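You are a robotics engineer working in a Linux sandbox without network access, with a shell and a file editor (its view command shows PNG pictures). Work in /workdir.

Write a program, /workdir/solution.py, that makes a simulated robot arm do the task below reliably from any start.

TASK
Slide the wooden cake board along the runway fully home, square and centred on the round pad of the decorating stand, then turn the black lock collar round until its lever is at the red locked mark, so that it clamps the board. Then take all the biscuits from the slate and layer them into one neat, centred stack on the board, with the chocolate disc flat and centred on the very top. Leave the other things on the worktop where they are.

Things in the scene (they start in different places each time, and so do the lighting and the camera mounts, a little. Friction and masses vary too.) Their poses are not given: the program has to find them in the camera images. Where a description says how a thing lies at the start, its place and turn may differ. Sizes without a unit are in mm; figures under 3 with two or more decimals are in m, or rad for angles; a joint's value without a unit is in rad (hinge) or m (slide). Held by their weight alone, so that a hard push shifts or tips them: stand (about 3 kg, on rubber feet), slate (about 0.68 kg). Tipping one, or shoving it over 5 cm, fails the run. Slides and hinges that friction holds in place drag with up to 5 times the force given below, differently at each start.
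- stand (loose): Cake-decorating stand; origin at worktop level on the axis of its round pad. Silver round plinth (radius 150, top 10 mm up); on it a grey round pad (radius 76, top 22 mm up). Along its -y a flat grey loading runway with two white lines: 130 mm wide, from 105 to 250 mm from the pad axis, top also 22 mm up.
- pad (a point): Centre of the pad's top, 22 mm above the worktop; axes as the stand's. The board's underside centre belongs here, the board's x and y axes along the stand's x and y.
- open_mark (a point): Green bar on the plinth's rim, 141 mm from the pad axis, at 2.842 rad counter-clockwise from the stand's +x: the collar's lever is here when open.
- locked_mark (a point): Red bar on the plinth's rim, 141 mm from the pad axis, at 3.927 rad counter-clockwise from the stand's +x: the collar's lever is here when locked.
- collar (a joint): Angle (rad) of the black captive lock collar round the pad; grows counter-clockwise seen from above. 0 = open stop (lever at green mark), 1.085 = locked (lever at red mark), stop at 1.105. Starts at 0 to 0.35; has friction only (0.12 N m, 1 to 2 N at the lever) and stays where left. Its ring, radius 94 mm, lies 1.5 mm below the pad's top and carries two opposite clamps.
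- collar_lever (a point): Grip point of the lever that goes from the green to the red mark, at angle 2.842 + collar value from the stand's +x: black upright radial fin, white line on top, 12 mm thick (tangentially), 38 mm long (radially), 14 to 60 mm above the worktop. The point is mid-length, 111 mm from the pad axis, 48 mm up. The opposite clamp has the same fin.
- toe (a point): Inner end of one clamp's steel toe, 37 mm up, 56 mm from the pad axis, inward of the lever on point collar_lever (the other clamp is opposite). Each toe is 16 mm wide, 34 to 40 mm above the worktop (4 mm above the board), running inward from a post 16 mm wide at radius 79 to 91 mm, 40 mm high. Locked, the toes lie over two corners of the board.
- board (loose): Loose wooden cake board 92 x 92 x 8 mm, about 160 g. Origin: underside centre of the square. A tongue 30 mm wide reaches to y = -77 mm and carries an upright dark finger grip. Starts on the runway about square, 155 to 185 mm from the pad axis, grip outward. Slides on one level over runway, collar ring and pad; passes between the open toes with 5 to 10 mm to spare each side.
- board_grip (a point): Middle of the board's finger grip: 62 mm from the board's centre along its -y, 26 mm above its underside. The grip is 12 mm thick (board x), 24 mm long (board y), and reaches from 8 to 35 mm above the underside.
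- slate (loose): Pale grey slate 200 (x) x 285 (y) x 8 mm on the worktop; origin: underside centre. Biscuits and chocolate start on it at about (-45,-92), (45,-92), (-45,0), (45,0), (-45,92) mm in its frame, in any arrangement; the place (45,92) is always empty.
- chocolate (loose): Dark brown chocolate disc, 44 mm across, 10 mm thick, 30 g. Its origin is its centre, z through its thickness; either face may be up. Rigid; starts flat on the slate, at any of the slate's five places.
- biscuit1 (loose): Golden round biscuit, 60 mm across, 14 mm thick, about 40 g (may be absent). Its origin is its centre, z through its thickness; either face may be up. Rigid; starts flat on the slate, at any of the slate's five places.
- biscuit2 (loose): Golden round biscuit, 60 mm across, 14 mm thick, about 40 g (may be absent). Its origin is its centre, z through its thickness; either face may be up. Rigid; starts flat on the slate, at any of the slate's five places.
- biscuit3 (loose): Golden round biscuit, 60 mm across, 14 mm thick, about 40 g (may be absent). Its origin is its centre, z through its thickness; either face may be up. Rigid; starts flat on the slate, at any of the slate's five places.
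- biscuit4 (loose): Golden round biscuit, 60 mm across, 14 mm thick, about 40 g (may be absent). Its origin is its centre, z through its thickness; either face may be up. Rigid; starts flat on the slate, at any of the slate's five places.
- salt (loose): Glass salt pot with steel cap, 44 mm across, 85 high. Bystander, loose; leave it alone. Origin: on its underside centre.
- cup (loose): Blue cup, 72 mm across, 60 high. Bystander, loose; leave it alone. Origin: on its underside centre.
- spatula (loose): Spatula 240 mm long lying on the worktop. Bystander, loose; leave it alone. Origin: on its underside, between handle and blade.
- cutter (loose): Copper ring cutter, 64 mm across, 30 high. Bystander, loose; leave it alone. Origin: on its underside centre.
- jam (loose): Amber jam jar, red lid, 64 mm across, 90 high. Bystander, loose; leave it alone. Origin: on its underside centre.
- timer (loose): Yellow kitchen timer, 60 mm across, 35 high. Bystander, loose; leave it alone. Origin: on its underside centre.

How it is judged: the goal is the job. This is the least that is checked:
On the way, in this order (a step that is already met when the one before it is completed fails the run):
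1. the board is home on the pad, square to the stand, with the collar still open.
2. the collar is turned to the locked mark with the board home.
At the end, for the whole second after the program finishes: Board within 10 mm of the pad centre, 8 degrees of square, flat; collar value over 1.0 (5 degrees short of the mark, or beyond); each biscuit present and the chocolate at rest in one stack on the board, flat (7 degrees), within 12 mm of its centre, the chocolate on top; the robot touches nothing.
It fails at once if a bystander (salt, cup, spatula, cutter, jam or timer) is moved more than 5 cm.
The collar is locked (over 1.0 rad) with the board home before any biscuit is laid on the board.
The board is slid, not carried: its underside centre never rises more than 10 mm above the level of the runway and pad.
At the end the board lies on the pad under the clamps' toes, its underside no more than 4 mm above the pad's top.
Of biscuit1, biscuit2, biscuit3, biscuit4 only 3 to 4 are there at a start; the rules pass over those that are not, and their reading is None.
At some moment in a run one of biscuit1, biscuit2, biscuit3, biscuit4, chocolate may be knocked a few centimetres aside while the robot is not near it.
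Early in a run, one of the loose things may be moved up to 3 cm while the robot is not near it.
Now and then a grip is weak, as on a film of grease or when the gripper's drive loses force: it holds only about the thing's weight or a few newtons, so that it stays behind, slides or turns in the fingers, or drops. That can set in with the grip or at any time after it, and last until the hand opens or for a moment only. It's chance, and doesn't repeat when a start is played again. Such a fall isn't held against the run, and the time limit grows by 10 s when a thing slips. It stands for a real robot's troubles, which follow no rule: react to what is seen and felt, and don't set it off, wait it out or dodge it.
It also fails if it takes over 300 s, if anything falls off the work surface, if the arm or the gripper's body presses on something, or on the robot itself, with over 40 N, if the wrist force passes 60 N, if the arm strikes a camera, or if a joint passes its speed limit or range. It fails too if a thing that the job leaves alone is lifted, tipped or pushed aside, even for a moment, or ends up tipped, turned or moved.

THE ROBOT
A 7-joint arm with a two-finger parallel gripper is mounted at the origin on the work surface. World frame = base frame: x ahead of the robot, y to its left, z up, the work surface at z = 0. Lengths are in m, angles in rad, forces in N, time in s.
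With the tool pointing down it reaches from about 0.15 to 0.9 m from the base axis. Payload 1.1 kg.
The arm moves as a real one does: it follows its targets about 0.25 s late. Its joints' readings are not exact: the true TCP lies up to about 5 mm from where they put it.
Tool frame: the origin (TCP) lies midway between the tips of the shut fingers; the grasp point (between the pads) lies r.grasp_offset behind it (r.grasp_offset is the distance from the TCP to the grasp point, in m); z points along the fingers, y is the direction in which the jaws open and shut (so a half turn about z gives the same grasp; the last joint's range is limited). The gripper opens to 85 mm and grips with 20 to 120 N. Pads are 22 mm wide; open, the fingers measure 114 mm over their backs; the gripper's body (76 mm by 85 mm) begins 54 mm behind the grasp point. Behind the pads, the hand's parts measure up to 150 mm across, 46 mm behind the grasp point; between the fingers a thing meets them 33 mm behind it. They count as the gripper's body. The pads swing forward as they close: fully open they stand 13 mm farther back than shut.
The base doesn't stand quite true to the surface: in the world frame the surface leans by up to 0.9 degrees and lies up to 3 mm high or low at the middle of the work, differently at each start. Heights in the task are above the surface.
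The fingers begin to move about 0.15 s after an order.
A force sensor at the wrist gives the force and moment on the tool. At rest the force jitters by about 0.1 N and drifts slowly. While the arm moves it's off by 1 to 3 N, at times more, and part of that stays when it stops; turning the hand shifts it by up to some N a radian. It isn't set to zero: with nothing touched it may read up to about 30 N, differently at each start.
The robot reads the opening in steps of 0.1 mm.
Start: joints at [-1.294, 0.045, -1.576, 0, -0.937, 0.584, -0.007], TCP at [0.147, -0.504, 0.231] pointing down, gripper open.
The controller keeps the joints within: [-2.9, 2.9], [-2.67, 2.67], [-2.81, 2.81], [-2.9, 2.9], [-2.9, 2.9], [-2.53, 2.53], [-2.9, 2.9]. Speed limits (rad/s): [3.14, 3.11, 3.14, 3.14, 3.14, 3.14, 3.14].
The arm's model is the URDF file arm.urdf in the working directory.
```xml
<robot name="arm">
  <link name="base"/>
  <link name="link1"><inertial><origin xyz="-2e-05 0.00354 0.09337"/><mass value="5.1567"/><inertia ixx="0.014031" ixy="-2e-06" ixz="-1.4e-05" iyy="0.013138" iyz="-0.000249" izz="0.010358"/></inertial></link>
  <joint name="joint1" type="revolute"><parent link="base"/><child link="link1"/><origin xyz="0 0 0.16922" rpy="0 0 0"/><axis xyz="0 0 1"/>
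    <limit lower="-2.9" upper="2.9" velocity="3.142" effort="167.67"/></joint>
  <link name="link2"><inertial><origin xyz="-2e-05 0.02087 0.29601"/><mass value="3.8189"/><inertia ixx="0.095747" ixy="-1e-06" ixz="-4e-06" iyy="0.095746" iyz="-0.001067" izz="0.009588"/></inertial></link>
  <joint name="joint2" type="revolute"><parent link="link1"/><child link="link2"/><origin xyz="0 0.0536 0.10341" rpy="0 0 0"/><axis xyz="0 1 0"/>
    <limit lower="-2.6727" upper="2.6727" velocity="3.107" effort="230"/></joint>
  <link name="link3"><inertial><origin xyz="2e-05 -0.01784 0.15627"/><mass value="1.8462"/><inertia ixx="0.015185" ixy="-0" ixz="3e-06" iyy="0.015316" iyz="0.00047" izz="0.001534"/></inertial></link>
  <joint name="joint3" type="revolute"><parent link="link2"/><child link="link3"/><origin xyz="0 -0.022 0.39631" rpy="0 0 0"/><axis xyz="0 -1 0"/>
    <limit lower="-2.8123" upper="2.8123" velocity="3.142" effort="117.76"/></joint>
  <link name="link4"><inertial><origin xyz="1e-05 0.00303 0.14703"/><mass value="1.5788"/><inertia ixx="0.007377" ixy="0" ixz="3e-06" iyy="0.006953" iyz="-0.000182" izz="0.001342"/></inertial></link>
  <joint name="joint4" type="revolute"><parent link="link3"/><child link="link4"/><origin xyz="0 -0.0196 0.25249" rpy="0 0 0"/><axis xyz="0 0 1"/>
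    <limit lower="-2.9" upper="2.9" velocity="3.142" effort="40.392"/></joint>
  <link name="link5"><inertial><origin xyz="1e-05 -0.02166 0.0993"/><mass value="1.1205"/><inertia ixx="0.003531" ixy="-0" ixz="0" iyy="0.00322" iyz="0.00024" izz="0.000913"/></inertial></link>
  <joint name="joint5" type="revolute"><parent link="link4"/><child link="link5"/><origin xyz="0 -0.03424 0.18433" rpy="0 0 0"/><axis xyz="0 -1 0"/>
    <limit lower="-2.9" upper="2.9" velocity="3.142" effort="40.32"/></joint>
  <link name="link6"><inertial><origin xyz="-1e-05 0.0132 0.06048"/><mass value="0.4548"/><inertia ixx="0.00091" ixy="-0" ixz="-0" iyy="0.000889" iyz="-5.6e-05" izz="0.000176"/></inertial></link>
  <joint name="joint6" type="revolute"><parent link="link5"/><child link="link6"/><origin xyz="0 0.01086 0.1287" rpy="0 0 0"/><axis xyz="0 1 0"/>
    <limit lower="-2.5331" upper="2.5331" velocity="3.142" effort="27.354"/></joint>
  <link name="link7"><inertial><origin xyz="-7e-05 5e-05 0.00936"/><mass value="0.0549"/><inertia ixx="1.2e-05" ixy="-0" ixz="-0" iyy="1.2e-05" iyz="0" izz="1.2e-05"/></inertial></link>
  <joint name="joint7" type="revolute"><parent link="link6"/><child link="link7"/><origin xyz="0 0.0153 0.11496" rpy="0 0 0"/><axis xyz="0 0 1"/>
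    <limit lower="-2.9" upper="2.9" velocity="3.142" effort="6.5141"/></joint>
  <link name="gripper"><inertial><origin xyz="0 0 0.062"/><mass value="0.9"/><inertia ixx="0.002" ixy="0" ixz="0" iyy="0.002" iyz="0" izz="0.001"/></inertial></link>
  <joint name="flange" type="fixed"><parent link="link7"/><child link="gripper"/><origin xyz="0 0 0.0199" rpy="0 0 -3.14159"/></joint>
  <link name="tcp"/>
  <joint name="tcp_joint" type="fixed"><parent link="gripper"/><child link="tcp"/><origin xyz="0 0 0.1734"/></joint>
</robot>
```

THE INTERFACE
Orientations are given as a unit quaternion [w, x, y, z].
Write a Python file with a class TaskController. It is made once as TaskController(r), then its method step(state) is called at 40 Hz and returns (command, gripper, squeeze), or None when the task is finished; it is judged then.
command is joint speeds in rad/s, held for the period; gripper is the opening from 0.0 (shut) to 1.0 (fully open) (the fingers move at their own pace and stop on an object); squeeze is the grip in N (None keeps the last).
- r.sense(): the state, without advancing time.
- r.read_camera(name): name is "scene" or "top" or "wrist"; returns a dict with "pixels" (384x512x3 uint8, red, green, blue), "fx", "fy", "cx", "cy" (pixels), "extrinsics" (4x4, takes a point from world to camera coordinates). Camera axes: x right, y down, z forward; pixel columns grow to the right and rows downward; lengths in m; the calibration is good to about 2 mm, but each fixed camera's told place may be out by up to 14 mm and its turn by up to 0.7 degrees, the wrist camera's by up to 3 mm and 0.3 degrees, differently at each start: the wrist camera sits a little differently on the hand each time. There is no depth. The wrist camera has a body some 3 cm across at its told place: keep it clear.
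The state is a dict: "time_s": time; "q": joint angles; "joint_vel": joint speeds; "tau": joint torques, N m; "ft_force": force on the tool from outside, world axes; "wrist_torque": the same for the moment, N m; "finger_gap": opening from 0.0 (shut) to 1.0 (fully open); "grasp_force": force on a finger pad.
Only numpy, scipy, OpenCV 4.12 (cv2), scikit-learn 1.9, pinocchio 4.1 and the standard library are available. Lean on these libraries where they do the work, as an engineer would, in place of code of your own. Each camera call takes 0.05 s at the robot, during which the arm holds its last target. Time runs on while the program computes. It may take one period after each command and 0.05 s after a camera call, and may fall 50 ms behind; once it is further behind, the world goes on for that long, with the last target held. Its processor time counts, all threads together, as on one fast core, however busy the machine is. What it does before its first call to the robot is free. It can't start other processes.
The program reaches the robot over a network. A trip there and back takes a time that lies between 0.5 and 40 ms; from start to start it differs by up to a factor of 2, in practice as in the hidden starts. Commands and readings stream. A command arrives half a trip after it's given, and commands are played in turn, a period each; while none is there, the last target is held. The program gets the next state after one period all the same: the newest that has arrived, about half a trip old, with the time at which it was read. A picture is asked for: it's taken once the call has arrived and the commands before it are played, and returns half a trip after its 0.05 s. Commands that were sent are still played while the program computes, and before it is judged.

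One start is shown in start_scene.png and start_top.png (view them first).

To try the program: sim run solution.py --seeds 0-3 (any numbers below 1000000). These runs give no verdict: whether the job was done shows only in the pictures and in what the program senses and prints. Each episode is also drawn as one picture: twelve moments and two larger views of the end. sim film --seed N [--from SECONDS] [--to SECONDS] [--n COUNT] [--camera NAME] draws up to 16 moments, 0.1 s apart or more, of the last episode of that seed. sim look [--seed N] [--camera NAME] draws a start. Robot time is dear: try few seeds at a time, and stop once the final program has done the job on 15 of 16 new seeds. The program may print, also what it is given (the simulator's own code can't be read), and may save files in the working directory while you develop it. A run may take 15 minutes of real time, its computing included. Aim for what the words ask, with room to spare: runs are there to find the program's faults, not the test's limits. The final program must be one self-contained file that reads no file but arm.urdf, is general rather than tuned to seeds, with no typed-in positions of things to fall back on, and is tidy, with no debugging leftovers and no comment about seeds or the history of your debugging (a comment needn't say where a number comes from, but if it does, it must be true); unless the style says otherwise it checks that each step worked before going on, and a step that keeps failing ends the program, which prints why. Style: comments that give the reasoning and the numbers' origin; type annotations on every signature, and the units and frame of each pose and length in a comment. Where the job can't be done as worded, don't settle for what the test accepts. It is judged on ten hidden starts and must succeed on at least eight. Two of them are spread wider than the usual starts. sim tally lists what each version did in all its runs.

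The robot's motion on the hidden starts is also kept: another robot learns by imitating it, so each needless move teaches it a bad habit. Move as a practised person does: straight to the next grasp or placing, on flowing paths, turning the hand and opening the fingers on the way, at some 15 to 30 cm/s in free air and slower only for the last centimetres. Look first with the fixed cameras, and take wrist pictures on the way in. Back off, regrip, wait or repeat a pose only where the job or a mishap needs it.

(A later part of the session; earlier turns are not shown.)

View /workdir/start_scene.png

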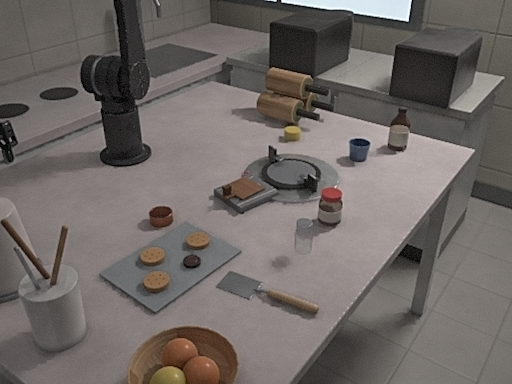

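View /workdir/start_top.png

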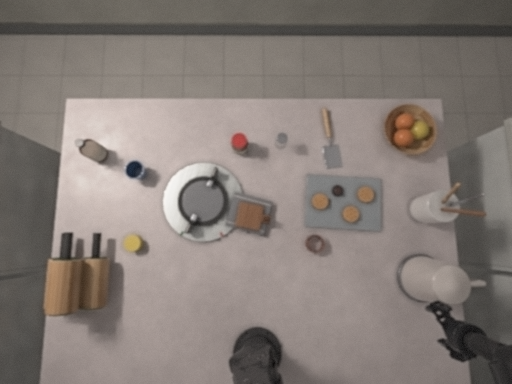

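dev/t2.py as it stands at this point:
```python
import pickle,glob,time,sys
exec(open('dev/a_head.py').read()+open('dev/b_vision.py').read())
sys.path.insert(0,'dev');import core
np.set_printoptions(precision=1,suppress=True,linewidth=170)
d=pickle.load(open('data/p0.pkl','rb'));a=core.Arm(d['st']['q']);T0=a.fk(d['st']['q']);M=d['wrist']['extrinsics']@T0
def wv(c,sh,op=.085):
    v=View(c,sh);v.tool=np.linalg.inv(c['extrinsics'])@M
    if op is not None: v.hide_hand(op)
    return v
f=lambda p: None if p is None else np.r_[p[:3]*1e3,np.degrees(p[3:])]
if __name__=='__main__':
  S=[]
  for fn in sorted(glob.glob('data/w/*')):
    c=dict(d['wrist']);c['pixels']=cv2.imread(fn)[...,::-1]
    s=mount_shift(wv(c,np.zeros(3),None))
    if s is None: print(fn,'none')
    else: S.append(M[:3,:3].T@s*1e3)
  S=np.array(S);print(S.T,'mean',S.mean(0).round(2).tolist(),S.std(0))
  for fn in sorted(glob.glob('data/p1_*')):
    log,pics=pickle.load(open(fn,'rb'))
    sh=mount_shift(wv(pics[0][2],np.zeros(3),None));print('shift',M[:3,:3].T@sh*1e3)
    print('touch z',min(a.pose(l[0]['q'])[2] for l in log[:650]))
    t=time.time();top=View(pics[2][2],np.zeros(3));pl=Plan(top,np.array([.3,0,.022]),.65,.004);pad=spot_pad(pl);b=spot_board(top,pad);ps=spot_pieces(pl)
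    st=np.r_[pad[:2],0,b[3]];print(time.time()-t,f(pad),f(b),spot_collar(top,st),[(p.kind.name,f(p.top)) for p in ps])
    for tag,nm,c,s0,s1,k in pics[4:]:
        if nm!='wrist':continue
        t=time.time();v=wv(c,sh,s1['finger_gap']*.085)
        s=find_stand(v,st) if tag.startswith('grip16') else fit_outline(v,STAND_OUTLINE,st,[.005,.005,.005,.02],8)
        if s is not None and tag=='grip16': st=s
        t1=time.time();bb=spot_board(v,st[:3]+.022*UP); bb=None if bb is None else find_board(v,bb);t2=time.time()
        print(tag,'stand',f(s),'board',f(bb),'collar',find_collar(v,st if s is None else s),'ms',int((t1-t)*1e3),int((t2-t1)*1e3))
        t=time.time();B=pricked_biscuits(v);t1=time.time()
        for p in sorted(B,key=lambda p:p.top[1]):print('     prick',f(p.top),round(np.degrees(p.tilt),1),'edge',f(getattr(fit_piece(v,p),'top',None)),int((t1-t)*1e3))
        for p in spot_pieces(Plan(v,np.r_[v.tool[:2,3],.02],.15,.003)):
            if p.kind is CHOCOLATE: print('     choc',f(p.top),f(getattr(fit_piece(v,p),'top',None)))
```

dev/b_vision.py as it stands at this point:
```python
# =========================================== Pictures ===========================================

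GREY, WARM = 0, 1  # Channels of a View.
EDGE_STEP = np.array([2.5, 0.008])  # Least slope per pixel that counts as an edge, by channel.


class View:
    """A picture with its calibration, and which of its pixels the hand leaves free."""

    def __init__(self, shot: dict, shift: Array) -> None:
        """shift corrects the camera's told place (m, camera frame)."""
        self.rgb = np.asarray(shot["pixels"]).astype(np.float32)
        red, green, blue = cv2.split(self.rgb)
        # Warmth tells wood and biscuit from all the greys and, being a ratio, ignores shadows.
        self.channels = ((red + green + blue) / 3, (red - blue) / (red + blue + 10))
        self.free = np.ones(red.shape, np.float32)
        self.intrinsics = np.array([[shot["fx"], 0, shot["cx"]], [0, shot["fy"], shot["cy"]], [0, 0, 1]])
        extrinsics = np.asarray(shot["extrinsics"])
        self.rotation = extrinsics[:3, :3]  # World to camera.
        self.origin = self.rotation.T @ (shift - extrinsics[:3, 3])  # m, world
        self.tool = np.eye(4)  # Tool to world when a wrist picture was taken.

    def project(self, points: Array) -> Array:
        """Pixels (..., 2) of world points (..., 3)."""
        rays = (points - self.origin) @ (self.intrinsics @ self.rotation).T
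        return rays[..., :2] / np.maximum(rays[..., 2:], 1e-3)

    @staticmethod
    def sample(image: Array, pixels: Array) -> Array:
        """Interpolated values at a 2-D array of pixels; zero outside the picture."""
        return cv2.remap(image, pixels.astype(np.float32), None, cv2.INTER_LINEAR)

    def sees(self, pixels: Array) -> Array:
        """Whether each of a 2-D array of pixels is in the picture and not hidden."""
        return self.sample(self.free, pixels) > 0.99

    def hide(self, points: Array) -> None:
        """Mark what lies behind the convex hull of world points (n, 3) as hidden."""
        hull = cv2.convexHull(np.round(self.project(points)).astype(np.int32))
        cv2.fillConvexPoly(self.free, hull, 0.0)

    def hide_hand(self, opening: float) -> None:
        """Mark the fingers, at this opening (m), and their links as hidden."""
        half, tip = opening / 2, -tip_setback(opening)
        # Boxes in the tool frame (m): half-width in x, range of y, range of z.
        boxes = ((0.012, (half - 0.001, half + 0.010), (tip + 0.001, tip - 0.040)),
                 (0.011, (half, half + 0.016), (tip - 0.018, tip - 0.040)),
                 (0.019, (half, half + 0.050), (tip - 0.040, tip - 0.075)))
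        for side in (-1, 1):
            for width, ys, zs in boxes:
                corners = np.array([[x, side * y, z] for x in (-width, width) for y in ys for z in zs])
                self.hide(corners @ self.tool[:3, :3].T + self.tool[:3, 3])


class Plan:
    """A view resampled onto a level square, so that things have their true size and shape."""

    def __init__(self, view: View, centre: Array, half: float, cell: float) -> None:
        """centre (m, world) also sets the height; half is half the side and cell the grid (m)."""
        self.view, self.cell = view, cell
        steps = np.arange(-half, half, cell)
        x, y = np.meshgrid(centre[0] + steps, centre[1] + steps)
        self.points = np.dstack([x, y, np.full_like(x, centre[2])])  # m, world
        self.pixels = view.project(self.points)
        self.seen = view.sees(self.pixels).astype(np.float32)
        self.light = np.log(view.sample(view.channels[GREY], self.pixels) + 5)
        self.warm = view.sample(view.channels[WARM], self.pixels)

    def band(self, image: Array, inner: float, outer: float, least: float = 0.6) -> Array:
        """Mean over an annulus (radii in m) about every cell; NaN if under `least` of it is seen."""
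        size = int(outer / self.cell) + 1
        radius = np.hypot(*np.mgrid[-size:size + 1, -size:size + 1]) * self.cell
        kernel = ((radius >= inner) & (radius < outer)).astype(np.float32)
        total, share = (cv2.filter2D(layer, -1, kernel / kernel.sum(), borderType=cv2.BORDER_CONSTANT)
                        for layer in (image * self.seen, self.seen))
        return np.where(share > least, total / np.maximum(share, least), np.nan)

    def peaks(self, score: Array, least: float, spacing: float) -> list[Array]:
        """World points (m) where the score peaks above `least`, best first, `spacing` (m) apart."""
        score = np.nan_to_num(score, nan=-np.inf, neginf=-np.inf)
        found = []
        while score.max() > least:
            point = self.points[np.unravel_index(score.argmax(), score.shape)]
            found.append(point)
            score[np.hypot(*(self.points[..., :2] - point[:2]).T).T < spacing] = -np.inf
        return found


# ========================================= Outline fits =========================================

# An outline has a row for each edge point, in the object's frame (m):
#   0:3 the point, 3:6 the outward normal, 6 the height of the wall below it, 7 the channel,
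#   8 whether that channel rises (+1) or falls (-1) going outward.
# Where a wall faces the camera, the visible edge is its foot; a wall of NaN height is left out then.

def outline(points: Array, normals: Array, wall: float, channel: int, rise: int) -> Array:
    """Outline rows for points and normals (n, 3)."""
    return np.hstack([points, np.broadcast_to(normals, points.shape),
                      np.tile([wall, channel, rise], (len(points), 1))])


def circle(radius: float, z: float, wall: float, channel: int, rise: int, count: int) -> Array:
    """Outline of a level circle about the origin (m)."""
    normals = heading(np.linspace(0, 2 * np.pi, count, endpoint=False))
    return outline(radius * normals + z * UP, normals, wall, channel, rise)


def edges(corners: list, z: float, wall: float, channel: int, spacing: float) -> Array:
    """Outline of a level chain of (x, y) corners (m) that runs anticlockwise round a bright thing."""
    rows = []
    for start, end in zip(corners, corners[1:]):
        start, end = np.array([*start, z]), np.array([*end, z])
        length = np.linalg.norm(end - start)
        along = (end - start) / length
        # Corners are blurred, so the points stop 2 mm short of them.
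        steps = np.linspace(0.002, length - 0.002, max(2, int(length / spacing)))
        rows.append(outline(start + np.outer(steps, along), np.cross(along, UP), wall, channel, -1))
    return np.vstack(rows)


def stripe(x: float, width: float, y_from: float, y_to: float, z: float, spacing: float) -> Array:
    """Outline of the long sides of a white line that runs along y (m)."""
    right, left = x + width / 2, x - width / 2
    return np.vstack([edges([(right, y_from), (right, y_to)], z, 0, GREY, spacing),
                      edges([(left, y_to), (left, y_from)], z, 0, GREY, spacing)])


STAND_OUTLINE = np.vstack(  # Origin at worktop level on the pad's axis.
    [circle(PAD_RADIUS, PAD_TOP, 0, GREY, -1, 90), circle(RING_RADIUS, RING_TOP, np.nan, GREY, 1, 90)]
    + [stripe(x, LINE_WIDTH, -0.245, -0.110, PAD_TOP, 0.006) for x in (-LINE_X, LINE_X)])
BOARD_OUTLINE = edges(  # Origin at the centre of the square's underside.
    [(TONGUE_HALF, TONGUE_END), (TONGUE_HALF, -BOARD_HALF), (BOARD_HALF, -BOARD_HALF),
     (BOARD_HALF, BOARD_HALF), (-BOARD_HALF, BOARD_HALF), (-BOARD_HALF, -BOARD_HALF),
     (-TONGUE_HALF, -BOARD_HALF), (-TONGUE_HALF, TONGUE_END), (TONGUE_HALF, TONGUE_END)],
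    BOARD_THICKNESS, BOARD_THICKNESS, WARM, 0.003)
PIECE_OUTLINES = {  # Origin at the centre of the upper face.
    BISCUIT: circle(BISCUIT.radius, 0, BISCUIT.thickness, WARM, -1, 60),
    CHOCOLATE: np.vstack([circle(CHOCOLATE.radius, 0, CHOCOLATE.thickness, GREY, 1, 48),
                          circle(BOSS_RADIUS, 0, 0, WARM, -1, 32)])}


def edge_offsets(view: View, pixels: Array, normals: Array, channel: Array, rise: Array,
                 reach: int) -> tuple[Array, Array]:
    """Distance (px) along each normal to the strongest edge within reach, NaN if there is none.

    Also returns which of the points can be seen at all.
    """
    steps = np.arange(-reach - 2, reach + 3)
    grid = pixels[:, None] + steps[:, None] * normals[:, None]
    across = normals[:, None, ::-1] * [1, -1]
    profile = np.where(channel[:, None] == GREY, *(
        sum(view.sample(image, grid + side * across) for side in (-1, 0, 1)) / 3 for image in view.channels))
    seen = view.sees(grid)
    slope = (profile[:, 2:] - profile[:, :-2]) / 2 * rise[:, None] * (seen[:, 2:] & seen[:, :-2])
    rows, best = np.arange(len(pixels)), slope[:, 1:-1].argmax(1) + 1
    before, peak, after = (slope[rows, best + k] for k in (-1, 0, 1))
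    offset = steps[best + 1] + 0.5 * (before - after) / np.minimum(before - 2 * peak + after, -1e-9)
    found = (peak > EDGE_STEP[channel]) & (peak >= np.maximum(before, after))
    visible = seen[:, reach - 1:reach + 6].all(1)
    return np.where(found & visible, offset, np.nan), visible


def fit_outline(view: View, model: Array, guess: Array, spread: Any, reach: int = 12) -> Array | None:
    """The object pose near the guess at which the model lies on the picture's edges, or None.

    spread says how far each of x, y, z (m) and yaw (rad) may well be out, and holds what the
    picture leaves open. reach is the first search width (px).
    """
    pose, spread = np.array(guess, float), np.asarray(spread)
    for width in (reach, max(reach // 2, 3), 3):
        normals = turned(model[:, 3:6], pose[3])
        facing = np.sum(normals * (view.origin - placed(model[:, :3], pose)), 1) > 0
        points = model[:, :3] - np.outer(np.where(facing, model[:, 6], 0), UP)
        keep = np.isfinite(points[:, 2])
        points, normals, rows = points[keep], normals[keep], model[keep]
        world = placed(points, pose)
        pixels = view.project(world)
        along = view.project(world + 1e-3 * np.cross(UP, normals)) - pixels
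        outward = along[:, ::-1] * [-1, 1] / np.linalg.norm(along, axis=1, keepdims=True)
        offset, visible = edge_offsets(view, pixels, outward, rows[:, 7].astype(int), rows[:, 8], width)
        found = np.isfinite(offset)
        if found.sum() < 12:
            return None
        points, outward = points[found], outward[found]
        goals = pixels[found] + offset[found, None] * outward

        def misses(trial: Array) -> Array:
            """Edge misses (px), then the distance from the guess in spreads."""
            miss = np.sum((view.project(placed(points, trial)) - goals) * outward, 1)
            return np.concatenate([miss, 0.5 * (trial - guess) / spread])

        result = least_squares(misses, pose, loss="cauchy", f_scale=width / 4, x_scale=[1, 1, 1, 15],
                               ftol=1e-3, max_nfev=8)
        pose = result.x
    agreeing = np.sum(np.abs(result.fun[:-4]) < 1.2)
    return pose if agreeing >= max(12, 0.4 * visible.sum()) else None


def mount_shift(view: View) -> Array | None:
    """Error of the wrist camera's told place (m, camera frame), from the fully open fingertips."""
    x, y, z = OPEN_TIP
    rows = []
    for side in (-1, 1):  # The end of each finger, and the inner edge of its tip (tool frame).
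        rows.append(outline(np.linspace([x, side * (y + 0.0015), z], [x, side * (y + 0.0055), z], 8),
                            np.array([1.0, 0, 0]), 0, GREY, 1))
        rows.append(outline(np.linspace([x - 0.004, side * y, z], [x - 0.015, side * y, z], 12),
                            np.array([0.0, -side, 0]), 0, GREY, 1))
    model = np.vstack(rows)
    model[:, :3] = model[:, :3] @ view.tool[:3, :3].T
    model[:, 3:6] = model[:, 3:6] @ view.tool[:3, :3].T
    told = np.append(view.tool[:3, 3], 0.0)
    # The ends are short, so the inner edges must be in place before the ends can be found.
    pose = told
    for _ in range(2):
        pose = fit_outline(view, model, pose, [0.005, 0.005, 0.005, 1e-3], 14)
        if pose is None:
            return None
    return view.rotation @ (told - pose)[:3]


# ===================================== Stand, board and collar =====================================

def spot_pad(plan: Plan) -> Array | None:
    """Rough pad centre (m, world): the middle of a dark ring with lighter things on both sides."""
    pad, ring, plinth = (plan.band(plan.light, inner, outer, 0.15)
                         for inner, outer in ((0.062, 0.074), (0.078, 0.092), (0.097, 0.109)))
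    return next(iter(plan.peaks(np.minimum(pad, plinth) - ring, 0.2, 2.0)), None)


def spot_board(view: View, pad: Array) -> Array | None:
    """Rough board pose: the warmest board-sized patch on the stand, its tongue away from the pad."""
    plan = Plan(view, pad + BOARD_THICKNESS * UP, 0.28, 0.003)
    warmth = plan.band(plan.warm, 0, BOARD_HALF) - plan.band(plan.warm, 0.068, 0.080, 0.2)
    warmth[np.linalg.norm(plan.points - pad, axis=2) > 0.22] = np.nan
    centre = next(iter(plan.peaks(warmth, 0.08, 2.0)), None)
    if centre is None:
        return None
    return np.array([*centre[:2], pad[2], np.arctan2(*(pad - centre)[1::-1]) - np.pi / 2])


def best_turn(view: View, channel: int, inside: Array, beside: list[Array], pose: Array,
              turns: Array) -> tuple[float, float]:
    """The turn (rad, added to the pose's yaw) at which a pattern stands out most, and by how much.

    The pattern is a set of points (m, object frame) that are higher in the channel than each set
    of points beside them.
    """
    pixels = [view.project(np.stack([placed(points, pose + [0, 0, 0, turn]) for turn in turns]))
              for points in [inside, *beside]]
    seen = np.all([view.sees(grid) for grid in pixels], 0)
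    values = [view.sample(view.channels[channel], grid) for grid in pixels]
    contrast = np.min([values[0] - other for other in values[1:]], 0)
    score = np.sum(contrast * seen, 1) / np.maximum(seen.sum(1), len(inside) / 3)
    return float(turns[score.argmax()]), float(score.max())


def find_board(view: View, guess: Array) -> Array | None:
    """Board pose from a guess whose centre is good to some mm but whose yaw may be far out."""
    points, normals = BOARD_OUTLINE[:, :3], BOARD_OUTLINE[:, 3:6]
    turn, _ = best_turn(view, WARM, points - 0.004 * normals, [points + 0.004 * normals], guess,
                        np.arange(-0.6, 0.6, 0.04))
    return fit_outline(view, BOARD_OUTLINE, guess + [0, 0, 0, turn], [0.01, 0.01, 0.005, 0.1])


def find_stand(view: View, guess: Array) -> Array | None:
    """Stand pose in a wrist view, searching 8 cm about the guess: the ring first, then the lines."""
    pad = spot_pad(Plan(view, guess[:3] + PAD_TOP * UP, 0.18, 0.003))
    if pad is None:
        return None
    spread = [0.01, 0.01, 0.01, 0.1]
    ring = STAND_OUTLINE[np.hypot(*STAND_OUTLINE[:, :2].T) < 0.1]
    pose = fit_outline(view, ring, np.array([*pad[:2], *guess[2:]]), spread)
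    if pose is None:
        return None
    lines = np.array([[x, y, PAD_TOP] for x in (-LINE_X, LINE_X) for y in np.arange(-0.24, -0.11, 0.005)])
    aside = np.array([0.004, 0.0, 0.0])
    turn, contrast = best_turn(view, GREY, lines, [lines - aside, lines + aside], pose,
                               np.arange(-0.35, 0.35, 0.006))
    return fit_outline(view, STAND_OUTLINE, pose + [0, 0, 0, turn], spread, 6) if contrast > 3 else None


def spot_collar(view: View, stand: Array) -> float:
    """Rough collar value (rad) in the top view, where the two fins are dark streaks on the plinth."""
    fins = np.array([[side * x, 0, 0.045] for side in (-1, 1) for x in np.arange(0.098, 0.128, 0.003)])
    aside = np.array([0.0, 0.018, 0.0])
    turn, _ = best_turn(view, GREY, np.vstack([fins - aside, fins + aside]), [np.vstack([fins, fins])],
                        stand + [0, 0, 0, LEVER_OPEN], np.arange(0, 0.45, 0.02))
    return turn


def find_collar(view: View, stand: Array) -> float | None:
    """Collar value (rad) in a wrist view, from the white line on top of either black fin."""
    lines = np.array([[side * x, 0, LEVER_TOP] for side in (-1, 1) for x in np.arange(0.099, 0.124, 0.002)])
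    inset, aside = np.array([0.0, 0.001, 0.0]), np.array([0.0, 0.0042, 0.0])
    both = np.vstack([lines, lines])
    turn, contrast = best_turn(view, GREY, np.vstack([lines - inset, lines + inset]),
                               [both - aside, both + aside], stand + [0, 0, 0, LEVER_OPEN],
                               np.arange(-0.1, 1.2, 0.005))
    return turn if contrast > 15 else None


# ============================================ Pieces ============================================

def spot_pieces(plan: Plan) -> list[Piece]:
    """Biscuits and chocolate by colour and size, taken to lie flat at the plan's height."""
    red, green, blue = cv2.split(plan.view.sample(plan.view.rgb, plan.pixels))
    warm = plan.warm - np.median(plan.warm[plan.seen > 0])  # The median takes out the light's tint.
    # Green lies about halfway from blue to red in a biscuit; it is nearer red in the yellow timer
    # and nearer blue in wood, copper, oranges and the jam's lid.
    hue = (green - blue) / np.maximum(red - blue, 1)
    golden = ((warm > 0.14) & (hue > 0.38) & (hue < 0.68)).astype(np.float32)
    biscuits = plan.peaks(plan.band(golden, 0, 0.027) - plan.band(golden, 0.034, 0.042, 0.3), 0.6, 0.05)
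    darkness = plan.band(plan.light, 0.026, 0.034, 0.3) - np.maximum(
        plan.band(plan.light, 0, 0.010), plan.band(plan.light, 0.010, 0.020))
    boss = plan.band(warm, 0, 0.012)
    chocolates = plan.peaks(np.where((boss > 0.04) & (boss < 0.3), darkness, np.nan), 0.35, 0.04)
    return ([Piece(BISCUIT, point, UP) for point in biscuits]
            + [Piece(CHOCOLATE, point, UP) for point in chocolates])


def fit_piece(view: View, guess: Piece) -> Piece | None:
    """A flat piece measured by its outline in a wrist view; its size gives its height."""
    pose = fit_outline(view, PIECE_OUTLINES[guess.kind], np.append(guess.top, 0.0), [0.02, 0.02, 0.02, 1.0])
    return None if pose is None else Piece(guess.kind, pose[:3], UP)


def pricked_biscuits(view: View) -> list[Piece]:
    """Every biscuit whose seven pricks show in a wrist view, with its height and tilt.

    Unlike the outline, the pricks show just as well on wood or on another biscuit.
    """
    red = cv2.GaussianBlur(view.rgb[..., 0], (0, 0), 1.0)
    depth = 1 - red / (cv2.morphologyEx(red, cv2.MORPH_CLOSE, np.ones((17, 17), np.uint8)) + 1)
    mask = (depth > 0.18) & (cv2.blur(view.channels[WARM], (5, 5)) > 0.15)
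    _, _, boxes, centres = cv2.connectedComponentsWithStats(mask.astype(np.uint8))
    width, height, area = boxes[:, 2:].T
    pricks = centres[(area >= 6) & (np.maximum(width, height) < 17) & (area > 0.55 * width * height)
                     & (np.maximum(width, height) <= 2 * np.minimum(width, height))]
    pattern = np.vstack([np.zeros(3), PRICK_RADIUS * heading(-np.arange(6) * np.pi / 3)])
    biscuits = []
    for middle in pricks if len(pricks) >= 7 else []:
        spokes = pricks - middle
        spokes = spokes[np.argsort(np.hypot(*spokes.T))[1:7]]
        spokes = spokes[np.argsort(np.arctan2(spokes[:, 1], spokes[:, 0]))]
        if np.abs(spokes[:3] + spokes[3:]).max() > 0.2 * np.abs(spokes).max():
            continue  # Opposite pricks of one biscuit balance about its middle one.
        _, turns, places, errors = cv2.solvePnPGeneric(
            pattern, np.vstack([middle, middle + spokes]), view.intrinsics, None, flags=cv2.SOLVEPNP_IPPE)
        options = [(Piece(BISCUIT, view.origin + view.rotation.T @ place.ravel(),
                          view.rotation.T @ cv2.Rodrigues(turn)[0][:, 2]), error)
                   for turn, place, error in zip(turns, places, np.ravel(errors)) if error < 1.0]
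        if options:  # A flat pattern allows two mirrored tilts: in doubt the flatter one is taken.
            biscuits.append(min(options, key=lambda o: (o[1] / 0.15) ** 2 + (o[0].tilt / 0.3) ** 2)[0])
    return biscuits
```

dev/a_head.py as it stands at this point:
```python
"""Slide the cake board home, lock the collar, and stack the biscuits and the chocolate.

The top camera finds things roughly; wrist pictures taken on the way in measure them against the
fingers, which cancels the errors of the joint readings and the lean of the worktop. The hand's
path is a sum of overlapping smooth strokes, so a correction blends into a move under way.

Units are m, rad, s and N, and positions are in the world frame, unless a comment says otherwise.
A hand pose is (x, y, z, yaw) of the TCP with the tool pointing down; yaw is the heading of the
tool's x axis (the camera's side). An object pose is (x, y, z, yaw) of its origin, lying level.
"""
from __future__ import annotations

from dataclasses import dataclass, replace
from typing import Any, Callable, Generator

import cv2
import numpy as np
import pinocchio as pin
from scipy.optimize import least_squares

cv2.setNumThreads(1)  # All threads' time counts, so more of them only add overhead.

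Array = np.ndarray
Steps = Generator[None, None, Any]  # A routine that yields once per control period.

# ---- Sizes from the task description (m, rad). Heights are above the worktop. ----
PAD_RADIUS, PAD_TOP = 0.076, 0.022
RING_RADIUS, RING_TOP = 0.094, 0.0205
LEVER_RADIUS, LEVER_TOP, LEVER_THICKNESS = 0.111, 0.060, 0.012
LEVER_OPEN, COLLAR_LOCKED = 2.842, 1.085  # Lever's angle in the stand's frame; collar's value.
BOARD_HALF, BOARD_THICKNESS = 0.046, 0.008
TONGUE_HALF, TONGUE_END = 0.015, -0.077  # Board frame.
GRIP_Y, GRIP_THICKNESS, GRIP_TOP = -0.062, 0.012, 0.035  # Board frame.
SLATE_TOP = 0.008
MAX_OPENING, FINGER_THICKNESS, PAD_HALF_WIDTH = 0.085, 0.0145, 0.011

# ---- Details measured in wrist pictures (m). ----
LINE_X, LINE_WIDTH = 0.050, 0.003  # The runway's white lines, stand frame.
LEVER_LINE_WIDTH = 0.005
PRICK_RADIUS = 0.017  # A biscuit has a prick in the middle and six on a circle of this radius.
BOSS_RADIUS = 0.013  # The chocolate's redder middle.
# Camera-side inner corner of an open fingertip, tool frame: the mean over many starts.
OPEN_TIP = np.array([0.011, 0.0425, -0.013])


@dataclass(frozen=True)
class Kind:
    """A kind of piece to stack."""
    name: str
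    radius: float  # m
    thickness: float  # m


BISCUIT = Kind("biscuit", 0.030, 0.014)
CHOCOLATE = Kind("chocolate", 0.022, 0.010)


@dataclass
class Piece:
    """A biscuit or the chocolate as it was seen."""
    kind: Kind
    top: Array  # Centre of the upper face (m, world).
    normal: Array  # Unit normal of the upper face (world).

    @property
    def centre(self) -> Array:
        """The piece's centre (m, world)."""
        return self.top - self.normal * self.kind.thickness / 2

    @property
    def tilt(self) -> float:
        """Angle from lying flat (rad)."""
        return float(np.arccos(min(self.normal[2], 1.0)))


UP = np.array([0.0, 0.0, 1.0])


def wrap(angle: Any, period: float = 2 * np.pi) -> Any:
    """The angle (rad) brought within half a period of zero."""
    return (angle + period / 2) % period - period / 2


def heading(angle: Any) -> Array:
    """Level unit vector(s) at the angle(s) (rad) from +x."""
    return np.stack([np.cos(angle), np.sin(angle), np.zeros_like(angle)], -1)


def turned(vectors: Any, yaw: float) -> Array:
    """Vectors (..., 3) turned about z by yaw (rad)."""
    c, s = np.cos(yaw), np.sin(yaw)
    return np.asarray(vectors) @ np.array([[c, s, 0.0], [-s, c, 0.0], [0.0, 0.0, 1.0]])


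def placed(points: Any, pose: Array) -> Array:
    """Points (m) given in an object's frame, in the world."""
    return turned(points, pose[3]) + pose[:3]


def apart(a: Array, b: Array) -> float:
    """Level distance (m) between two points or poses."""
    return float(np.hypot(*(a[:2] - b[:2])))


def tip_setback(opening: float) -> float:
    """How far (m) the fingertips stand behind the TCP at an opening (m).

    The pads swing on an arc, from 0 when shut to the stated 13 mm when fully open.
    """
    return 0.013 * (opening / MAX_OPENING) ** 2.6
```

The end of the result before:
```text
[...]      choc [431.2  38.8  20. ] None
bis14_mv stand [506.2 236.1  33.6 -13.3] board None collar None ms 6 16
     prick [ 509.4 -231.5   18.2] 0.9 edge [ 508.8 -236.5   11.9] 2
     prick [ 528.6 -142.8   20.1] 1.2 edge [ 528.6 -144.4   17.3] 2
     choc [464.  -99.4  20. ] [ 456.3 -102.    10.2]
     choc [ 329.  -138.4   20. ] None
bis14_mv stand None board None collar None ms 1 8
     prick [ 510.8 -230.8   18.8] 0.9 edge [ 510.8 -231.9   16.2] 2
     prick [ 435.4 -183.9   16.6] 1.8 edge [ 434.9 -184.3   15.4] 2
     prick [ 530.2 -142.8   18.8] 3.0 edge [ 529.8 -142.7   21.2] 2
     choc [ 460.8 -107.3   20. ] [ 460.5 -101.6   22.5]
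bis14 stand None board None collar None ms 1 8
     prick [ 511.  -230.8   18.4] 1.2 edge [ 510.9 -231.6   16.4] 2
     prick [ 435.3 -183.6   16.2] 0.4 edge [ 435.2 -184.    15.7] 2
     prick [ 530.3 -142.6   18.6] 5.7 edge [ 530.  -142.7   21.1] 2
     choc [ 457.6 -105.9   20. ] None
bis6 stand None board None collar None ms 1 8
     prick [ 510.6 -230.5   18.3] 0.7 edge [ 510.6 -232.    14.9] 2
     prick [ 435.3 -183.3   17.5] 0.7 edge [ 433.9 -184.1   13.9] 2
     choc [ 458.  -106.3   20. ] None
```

```bash
cd /workdir; cat > dev/t3.py <<'E'
exec(open('dev/t2.py').read().split("if __name__")[0])
F=sorted(glob.glob('data/p1_*'))
L=[pickle.load(open(f,'rb'))[1] for f in F]
P=[{t:c for t,nm,c,*_ in l if nm=='wrist'} for l in L]
def plan(c,ctr,half,n=640):
    v=wv(c,np.zeros(3));p=Plan(v,np.array(ctr),half,2*half/n);im=v.sample(v.rgb,p.pixels)[:n,:n]
    im=im*(0.6+.4*p.seen[:n,:n,None])
    return np.clip(im[...,::-1]*1.3,0,255).astype(np.uint8)
a=[plan(P[1]['grip16'],[.5,.2,.022],.16),plan(P[0]['bis6'],[.47,-.272,.018],.04),plan(P[1]['bis6'],[.458,-.106,.014],.04)]
b=[plan(P[0]['lev9'],[.45,.30,.010],.08),plan(P[1]['bis14'],[.458,-.106,.014],.04),plan(P[1]['pad45'],[.5,.27,.022],.16)]
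cv2.imwrite('m.png',np.vstack([np.hstack(a),np.hstack(b)]))
E
python3 dev/t3.py
```

View /workdir/m.png

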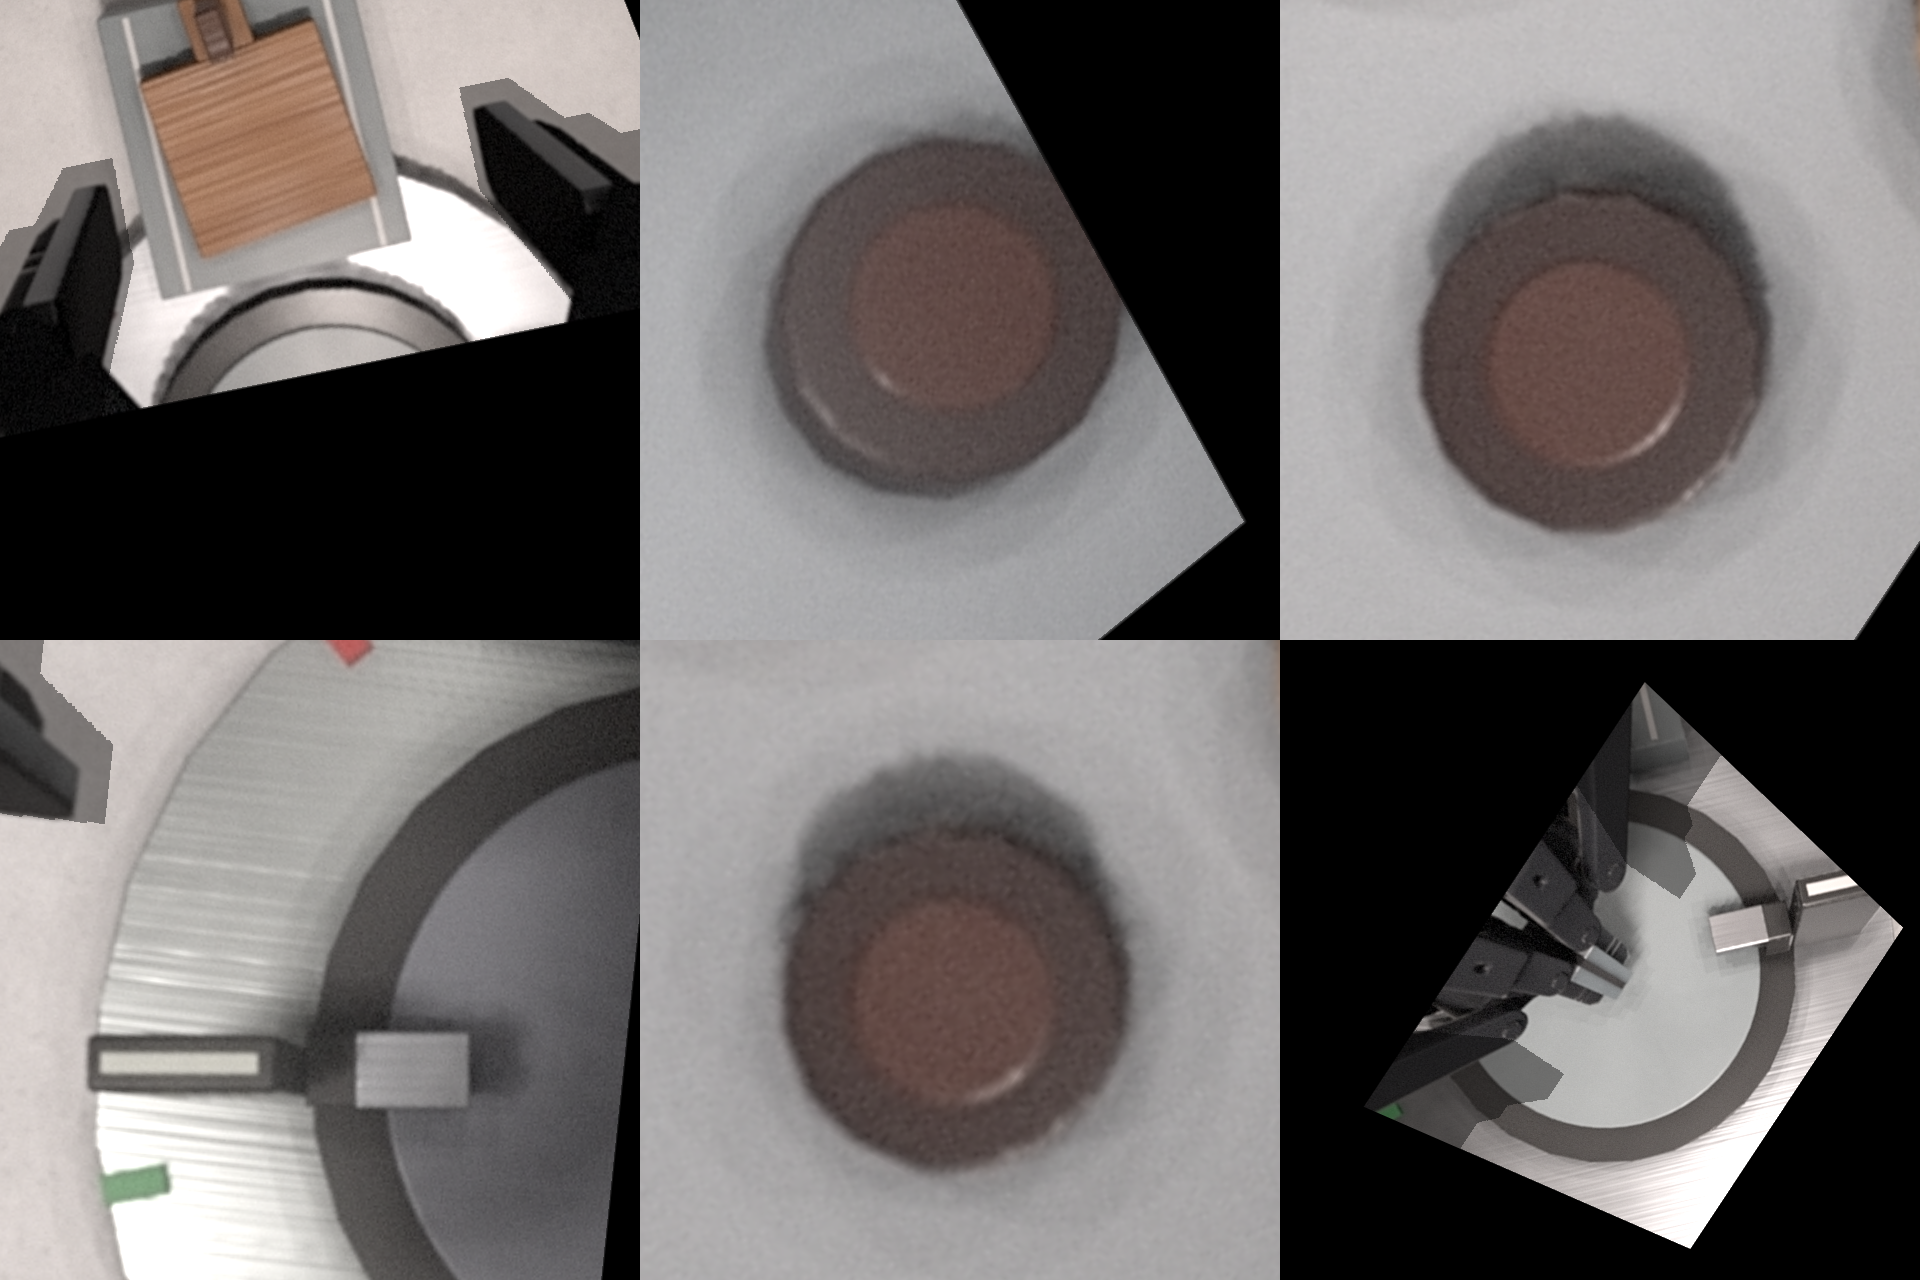

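```bash
cd /workdir; python3 - <<'E'
import re
s=open('dev/b_vision.py').read()
i=s.index('def best_turn');j=s.index('# ============================================ Pieces')
s=s[:i]+'''def best_pose(view: View, channel: int, inside: Array, beside: list[Array], poses: Array) -> tuple[Array, float]:
    """Of the object poses (k, 4), the one at which a pattern stands out most, and by how much.

    The pattern is a set of points (m, object frame) that are higher in the channel than each set
    of points beside them. Contrast is capped, so that a few glints cannot outvote a long line.
    """
    cos, sin = np.cos(poses[:, 3:]), np.sin(poses[:, 3:])
    grids = [view.project(np.dstack([cos * x - sin * y, sin * x + cos * y, 0 * cos + z]) + poses[:, None, :3])
             for x, y, z in (points.T for points in [inside, *beside])]
    seen = view.sees(grids[0])
    values = [view.sample(view.channels[channel], grid) for grid in grids]
    contrast = np.min([values[0] - other for other in values[1:]], 0) / EDGE_STEP[channel]
    score = np.sum(np.clip(contrast, 0, 12) * seen, 1) / np.maximum(seen.sum(1), len(inside) / 2)
    return poses[score.argmax()], float(score.max())


def turns_of(pose: Array, turns: Array) -> Array:
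    """The pose turned about its own origin by each of the angles (rad)."""
    return pose + np.outer(turns, [0, 0, 0, 1])


def find_board(view: View, guess: Array) -> Array | None:
    """Board pose from a guess whose centre is good to some mm but whose yaw may be far out."""
    points, normals = BOARD_OUTLINE[:, :3], BOARD_OUTLINE[:, 3:6]
    pose, _ = best_pose(view, WARM, points - 0.004 * normals, [points + 0.004 * normals],
                        turns_of(guess, np.arange(-0.7, 0.7, 0.04)))
    return fit_outline(view, BOARD_OUTLINE, pose, [0.01, 0.01, 0.005, 0.1])


def find_stand(view: View, board: Array) -> Array | None:
    """Stand pose in a wrist view, from the white lines of the runway on which the board lies.

    The lines are used because glare can turn the black ring as light as the pad in a slanted view.
    """
    def line_points(step: float) -> list:
        """Points on the lines every `step` (m), and 4 mm to either side of them (stand frame)."""
        on = np.array([[x, y, PAD_TOP] for x in (-LINE_X, LINE_X) for y in np.arange(*LINE_Y, step)])
        return [on, [on - [0.004, 0, 0], on + [0.004, 0, 0]]]

    def stands(across: Array, along: Array, yaw: Array) -> Array:
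        """Stand poses at which the board's centre lies at (across, along) in the stand's frame."""
        offset = heading(yaw) * across[:, None] + heading(yaw + np.pi / 2) * along[:, None]
        return np.column_stack([board[:3] - PAD_TOP * UP - offset, yaw])

    across, yaw = (a.ravel() for a in np.meshgrid(np.arange(-0.036, 0.036, 0.0015),
                                                  board[3] + np.arange(-0.4, 0.4, 0.016)))
    pose, _ = best_pose(view, GREY, *line_points(0.012), stands(across, np.full_like(yaw, -0.175), yaw))
    shifts = np.array([[x, y, 0] for x in (-0.001, 0, 0.001) for y in np.arange(-0.07, 0.05, 0.002)])
    pose, contrast = best_pose(view, GREY, *line_points(0.002),
                               np.column_stack([placed(shifts, pose), np.full(len(shifts), pose[3])]))
    return fit_outline(view, STAND_OUTLINE, pose, [0.005, 0.005, 0.01, 0.02], 8) if contrast > 2 else None


def spot_collar(view: View, stand: Array) -> float:
    """Rough collar value (rad) in the top view, where the two fins are dark streaks on the plinth."""
    fins = np.array([[side * x, 0, 0.045] for side in (-1, 1) for x in np.arange(0.098, 0.128, 0.003)])
    aside = np.array([0.0, 0.018, 0.0])
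    pose, _ = best_pose(view, GREY, np.vstack([fins - aside, fins + aside]), [np.vstack([fins, fins])],
                        turns_of(stand, LEVER_OPEN + np.arange(0, 0.36, 0.02)))
    return float(pose[3] - stand[3] - LEVER_OPEN)


def find_collar(view: View, stand: Array) -> float | None:
    """Collar value (rad) in a wrist view, from the white line on top of either black fin."""
    lines = np.array([[side * x, y, LEVER_TOP] for side in (-1, 1) for y in (-0.0015, 0.0015)
                      for x in np.arange(0.099, 0.124, 0.002)])
    flanks = [lines * [1, 0, 1] + [0, y, 0] for y in (-0.0042, 0.0042)]
    pose, contrast = best_pose(view, GREY, lines, flanks, turns_of(stand, LEVER_OPEN + np.arange(-0.1, 1.2, 0.004)))
    return float(pose[3] - stand[3] - LEVER_OPEN) if contrast > 5 else None


'''+s[j:]
i=s.index('def stripe');j=s.index('BOARD_OUTLINE = ')
s=s[:i]+'''def box(half_width: float, x: float, ys: tuple[float, float]) -> list:
    """Corners (m), anticlockwise and closed, of a strip that runs along y at x."""
    left, right = x - half_width, x + half_width
    return [(right, ys[0]), (right, ys[1]), (left, ys[1]), (left, ys[0]), (right, ys[0])]


STAND_OUTLINE = np.vstack(  # Origin at worktop level on the pad's axis.
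    [circle(PAD_RADIUS, PAD_TOP, 0, GREY, -1, 90), circle(RING_RADIUS, RING_TOP, np.nan, GREY, 1, 90)]
    + [edges(box(LINE_WIDTH / 2, x, LINE_Y), PAD_TOP, 0, GREY, 0.006) for x in (-LINE_X, LINE_X)])
'''+s[j:]
s=s.replace('''        # Corners are blurred, so the points stop 2 mm short of them.
        steps = np.linspace(0.002, length - 0.002, max(2, int(length / spacing)))''','''        margin = min(0.002, 0.4 * length)  # Corners are blurred, so the points stop short of them.
        steps = np.linspace(margin, length - margin, max(3, int(length / spacing)))''')
s=s.replace("circle(CHOCOLATE.radius, 0, CHOCOLATE.thickness, GREY, 1, 48)","circle(CHOCOLATE.radius, 0, CHOCOLATE.thickness, WARM, -1, 48)")
open('dev/b_vision.py','w').write(s)
s=open('dev/a_head.py').read()
s=s.replace("LINE_X, LINE_WIDTH = 0.050, 0.003 ","LINE_X, LINE_Y, LINE_WIDTH = 0.050, (-0.2475, -0.1075), 0.003 ").replace("LEVER_LINE_WIDTH = 0.005\n","").replace("0.0425, -0.013","0.0428, -0.013")
open('dev/a_head.py','w').write(s)
E
cat > dev/t4.py <<'E'
exec(open('dev/t2.py').read().split("if __name__")[0])
np.set_printoptions(precision=2,suppress=True,linewidth=170)
def resid(view,model,pose):
    normals = turned(model[:, 3:6], pose[3])
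    facing = np.sum(normals * (view.origin - placed(model[:, :3], pose)), 1) > 0
    points = model[:, :3] - np.outer(np.where(facing, np.nan_to_num(model[:, 6]), 0), UP)
    world = placed(points, pose);pixels = view.project(world)
    along = view.project(world + 1e-3 * np.cross(UP, normals)) - pixels
    outward = along[:, ::-1] * [-1, 1] / np.linalg.norm(along, axis=1, keepdims=True)
    o,vis=edge_offsets(view, pixels, outward, model[:, 7].astype(int), model[:, 8], 4)
    return o/np.sum((view.project(world+1e-3*normals)-pixels)*outward,1),facing
import warnings;warnings.simplefilter('ignore')
md=lambda x: round(float(np.nanmedian(x)),2)
if __name__=='__main__':
  for fn in sorted(glob.glob('data/p1_*')):
    log,pics=pickle.load(open(fn,'rb'))
    sh=mount_shift(wv(pics[0][2],np.zeros(3),None))
    top=View(pics[2][2],np.zeros(3));pl=Plan(top,np.array([.3,0,.022]),.65,.004);pad=spot_pad(pl);b=spot_board(top,pad)
    st=np.r_[pad[:2],0,b[3]]
    for tag,nm,c,s0,s1,k in pics[6:]:
        if nm!='wrist':continue
        v=wv(c,sh,s1['finger_gap']*.085)
        bb=spot_board(v,st[:3]+.022*UP); bb=None if bb is None else find_board(v,bb);t=time.time()
        s=find_stand(v,bb) if tag.startswith('grip') else fit_outline(v,STAND_OUTLINE,st,[.005,.005,.005,.02],8)
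        t1=time.time()
        if s is not None:
            st=s;o,fc=resid(v,STAND_OUTLINE,s);M_=STAND_OUTLINE
            print(tag,'stand',f(s),'board',f(bb),'collar',find_collar(v,s),int((t1-t)*1e3),'pad',md(o[:90]),'ring',md(o[90:180][~fc[90:180]]),'lines',md(o[180:][M_[180:,3]*M_[180:,0]>.01]),md(o[180:][M_[180:,3]*M_[180:,0]<-.01]),'ends',md(o[180:][M_[180:,4]>.9]),md(o[180:][M_[180:,4]<-.9]))
            if bb is not None:
                b2=fit_outline(v,BOARD_OUTLINE,np.r_[bb[:2],s[2]+.022,bb[3]],[.01,.01,1e-5,.1]);o,fc=resid(v,BOARD_OUTLINE,b2);print('      board at z',f(b2),md(o[fc]),md(o[~fc]))
        B=pricked_biscuits(v)
        for p in B:
            o,fc=resid(v,PIECE_OUTLINES[BISCUIT],np.r_[p.top,0]);print('     bis',f(p.top),md(o[fc]),md(o[~fc]))
        for p in spot_pieces(Plan(v,np.r_[v.tool[:2,3],.02],.15,.003)):
            if p.kind is CHOCOLATE and B:
                z=np.mean([b.top[2] for b in B])-.004
                q=fit_outline(v,PIECE_OUTLINES[CHOCOLATE],np.r_[p.top[:2],z,0],[.01,.01,1e-5,1])
                if q is None: continue
                o,fc=resid(v,PIECE_OUTLINES[CHOCOLATE],q);print('     choc',f(q),md(o[:48][fc[:48]]),md(o[:48][~fc[:48]]),md(o[48:]),f(getattr(fit_piece(v,p),'top',None)))
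E
python3 dev/t4.py
```

```text
grip16_mv stand [546.91 325.68   0.13   6.34] board [562.45 155.52  18.61   4.79] collar None 15 pad 0.08 ring nan lines 0.22 0.21 ends 0.47 -0.07
      board at z [562.17 154.59  22.13   4.87] -0.38 -0.37
grip16 stand [546.8  325.96   0.07   6.33] board [562.18 155.38  19.05   4.77] collar None 14 pad 0.05 ring 1.77 lines 0.2 0.18 ends 0.3 -0.1
      board at z [562.03 154.65  22.07   4.7 ] -0.43 -0.24
grip9 stand [546.22 326.25   0.17   6.41] board [561.35 156.59  17.88   4.89] collar None 16 pad nan ring nan lines 0.15 0.2 ends 0.03 0.04
      board at z [561.44 155.55  22.16   4.81] -0.05 -0.38
lev15_mv stand [546.26 326.26   0.07   6.41] board [561.43 156.17  18.23   4.99] collar None 3 pad nan ring nan lines 0.12 0.13 ends 0.05 0.11
      board at z [561.5  155.43  22.07   4.8 ] -0.04 -0.44
lev15_mv stand [546.88 326.59   0.05   6.28] board [560.06 153.31  27.76   5.06] collar None 4 pad 0.04 ring -0.53 lines 0.1 -0.0 ends 0.05 nan
      board at z [561.81 154.65  22.05   4.92] nan -0.11
lev15_mv stand [546.36 327.29  -0.87   6.28] board None collar 0.19200000000000017 5 pad 0.19 ring -0.29 lines -0.11 -1.09 ends -0.54 nan
lev15 stand [546.15 327.39  -1.31   6.29] board None collar 0.19200000000000017 4 pad 0.21 ring -0.3 lines -0.05 -0.08 ends -0.7 nan
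lev9 stand [545.9  327.19  -1.25   6.44] board None collar 0.18800000000000017 4 pad 0.18 ring -0.21 lines 0.13 -0.1 ends -0.65 nan
pad13 stand [544.81 329.57  -0.93   6.41] board None collar 0.19600000000000017 6 pad 0.1 ring -0.24 lines 0.37 -0.09 ends -0.32 nan
pad45 stand [544.75 329.48  -1.45   6.41] board None collar None 4 pad 0.09 ring -0.12 lines nan nan ends nan nan
bis14_mv stand [545.01 329.53  -1.     6.45] board None collar 0.18800000000000017 5 pad 0.15 ring -0.24 lines 0.17 0.2 ends -0.38 nan
bis14_mv stand [547.06 329.19  -0.09   6.28] board [562.1  157.25  20.24   4.96] collar None 4 pad -0.01 ring -0.34 lines 0.13 0.14 ends -0.11 0.05
      board at z [561.86 157.49  21.91   5.01] -0.16 -0.35
     bis [ 482.96 -174.64   23.31] -0.95 -0.51
     bis [ 391.12 -183.63   24.07] -1.4 -0.34
     bis [ 392.32 -184.5    24.67] nan -0.08
     bis [ 366.   -274.44   23.64] -1.04 -0.02
     choc [ 471.55 -272.69   20.16   21.38] -1.77 -1.82 0.1 [ 475.88 -278.89    1.02]
     bis [ 392.34 -184.47   22.84] nan 0.1
     bis [ 366.02 -274.35   23.94] -0.83 -0.03
     bis [ 392.34 -184.44   23.9 ] nan -0.29
     bis [ 365.94 -274.42   23.7 ] -0.64 -0.55
grip16_mv stand [507.79 274.38   0.47 -13.35] board [468.78 104.65  18.26 -20.06] collar None 14 pad -1.77 ring nan lines 0.01 0.07 ends -0.52 -0.12
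      board at z [468.6  103.41  22.47 -20.07] -0.13 -0.54
grip16 stand [507.43 275.6    0.73 -13.28] board [468.2  104.29  18.53 -20.03] collar None 14 pad -0.21 ring nan lines -0.05 0.18 ends -1.88 1.04
      board at z [468.06 103.11  22.73 -20.01] -0.15 -0.59
grip9 stand [507.39 275.06   0.08 -13.33] board [468.27 104.8   18.64 -20.08] collar None 15 pad nan ring nan lines 0.02 -0.02 ends nan 0.01
      board at z [468.02 104.2   22.08 -19.95] -0.04 -0.85
lev15_mv stand [506.9  275.29   0.26 -13.23] board [468.05 104.94  18.77 -19.96] collar None 4 pad nan ring nan lines 0.02 -0.03 ends -0.15 -0.07
      board at z [468.   104.06  22.25 -19.99] -0.18 -0.63
lev15_mv stand [506.48 276.33   1.48 -12.97] board [467.76 104.08  20.77 -19.55] collar None 4 pad -0.01 ring -0.99 lines -0.03 0.04 ends 0.21 0.18
      board at z [468.08 103.41  23.47 -19.82] nan -0.19
lev15_mv stand [506.76 276.36   1.51 -13.14] board None collar 0.3160000000000003 4 pad 0.18 ring -0.37 lines -0.02 -0.01 ends 0.15 nan
lev15 stand [506.66 275.76   1.35 -13.34] board None collar 0.3160000000000003 5 pad 0.14 ring -0.32 lines -0.01 -0.01 ends -0.02 nan
lev9 stand [506.36 276.02   1.29 -13.32] board None collar 0.3200000000000003 6 pad 0.16 ring -0.38 lines 0.01 0.0 ends -0.08 nan
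pad13 stand [506.59 278.88   0.71 -13.27] board None collar 0.3120000000000003 7 pad 0.26 ring -0.42 lines 0.13 0.18 ends -0.06 nan
pad45 stand [506.08 279.03   0.85 -13.2 ] board None collar 0.30000000000000027 5 pad 0.28 ring -0.24 lines 0.04 0.25 ends nan nan
bis14_mv stand [506.73 278.59   0.85 -13.27] board None collar 0.30400000000000027 5 pad 0.26 ring -0.38 lines 0.09 0.11 ends -0.02 nan
bis14_mv stand [508.17 277.24  -0.22 -13.25] board [468.4  104.59  19.14 -19.94] collar None 5 pad 0.09 ring -0.46 lines 0.13 0.03 ends 0.45 -0.51
      board at z [469.14 105.07  21.78 -20.22] -0.21 -0.62
bis14_mv stand [511.13 276.17  -1.25 -13.39] board None collar None 5 pad nan ring nan lines 0.07 0.03 ends nan 0.02
     bis [ 529.03 -142.61   21.  ] -0.57 -0.1
     bis [ 509.78 -231.25   19.08] -1.0 -0.33
     choc [ 457.92 -100.47   16.04  -15.32] -1.28 -1.25 0.18 [ 454.09 -104.43    1.53]
     bis [ 530.59 -142.56   19.69] nan 0.38
     bis [ 511.2  -230.53   19.72] -0.5 -0.11
     bis [ 435.76 -183.64   17.5 ] -0.49 0.04
     choc [459.23 -99.99  14.97 -15.98] -1.42 -1.36 0.04 [456.22 -97.99  -0.69]
     bis [ 530.7  -142.38   19.48] nan 0.41
     bis [ 511.38 -230.54   19.3 ] -0.34 -0.05
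     bis [ 435.71 -183.4    17.14] -0.38 0.12
     choc [459.27 -99.68  14.64  13.26] -1.42 -1.29 0.07 [456.28 -97.25  -0.78]
     bis [ 511.01 -230.28   19.16] -0.5 -0.52
     bis [ 435.73 -183.08   18.43] -0.78 -0.51
```

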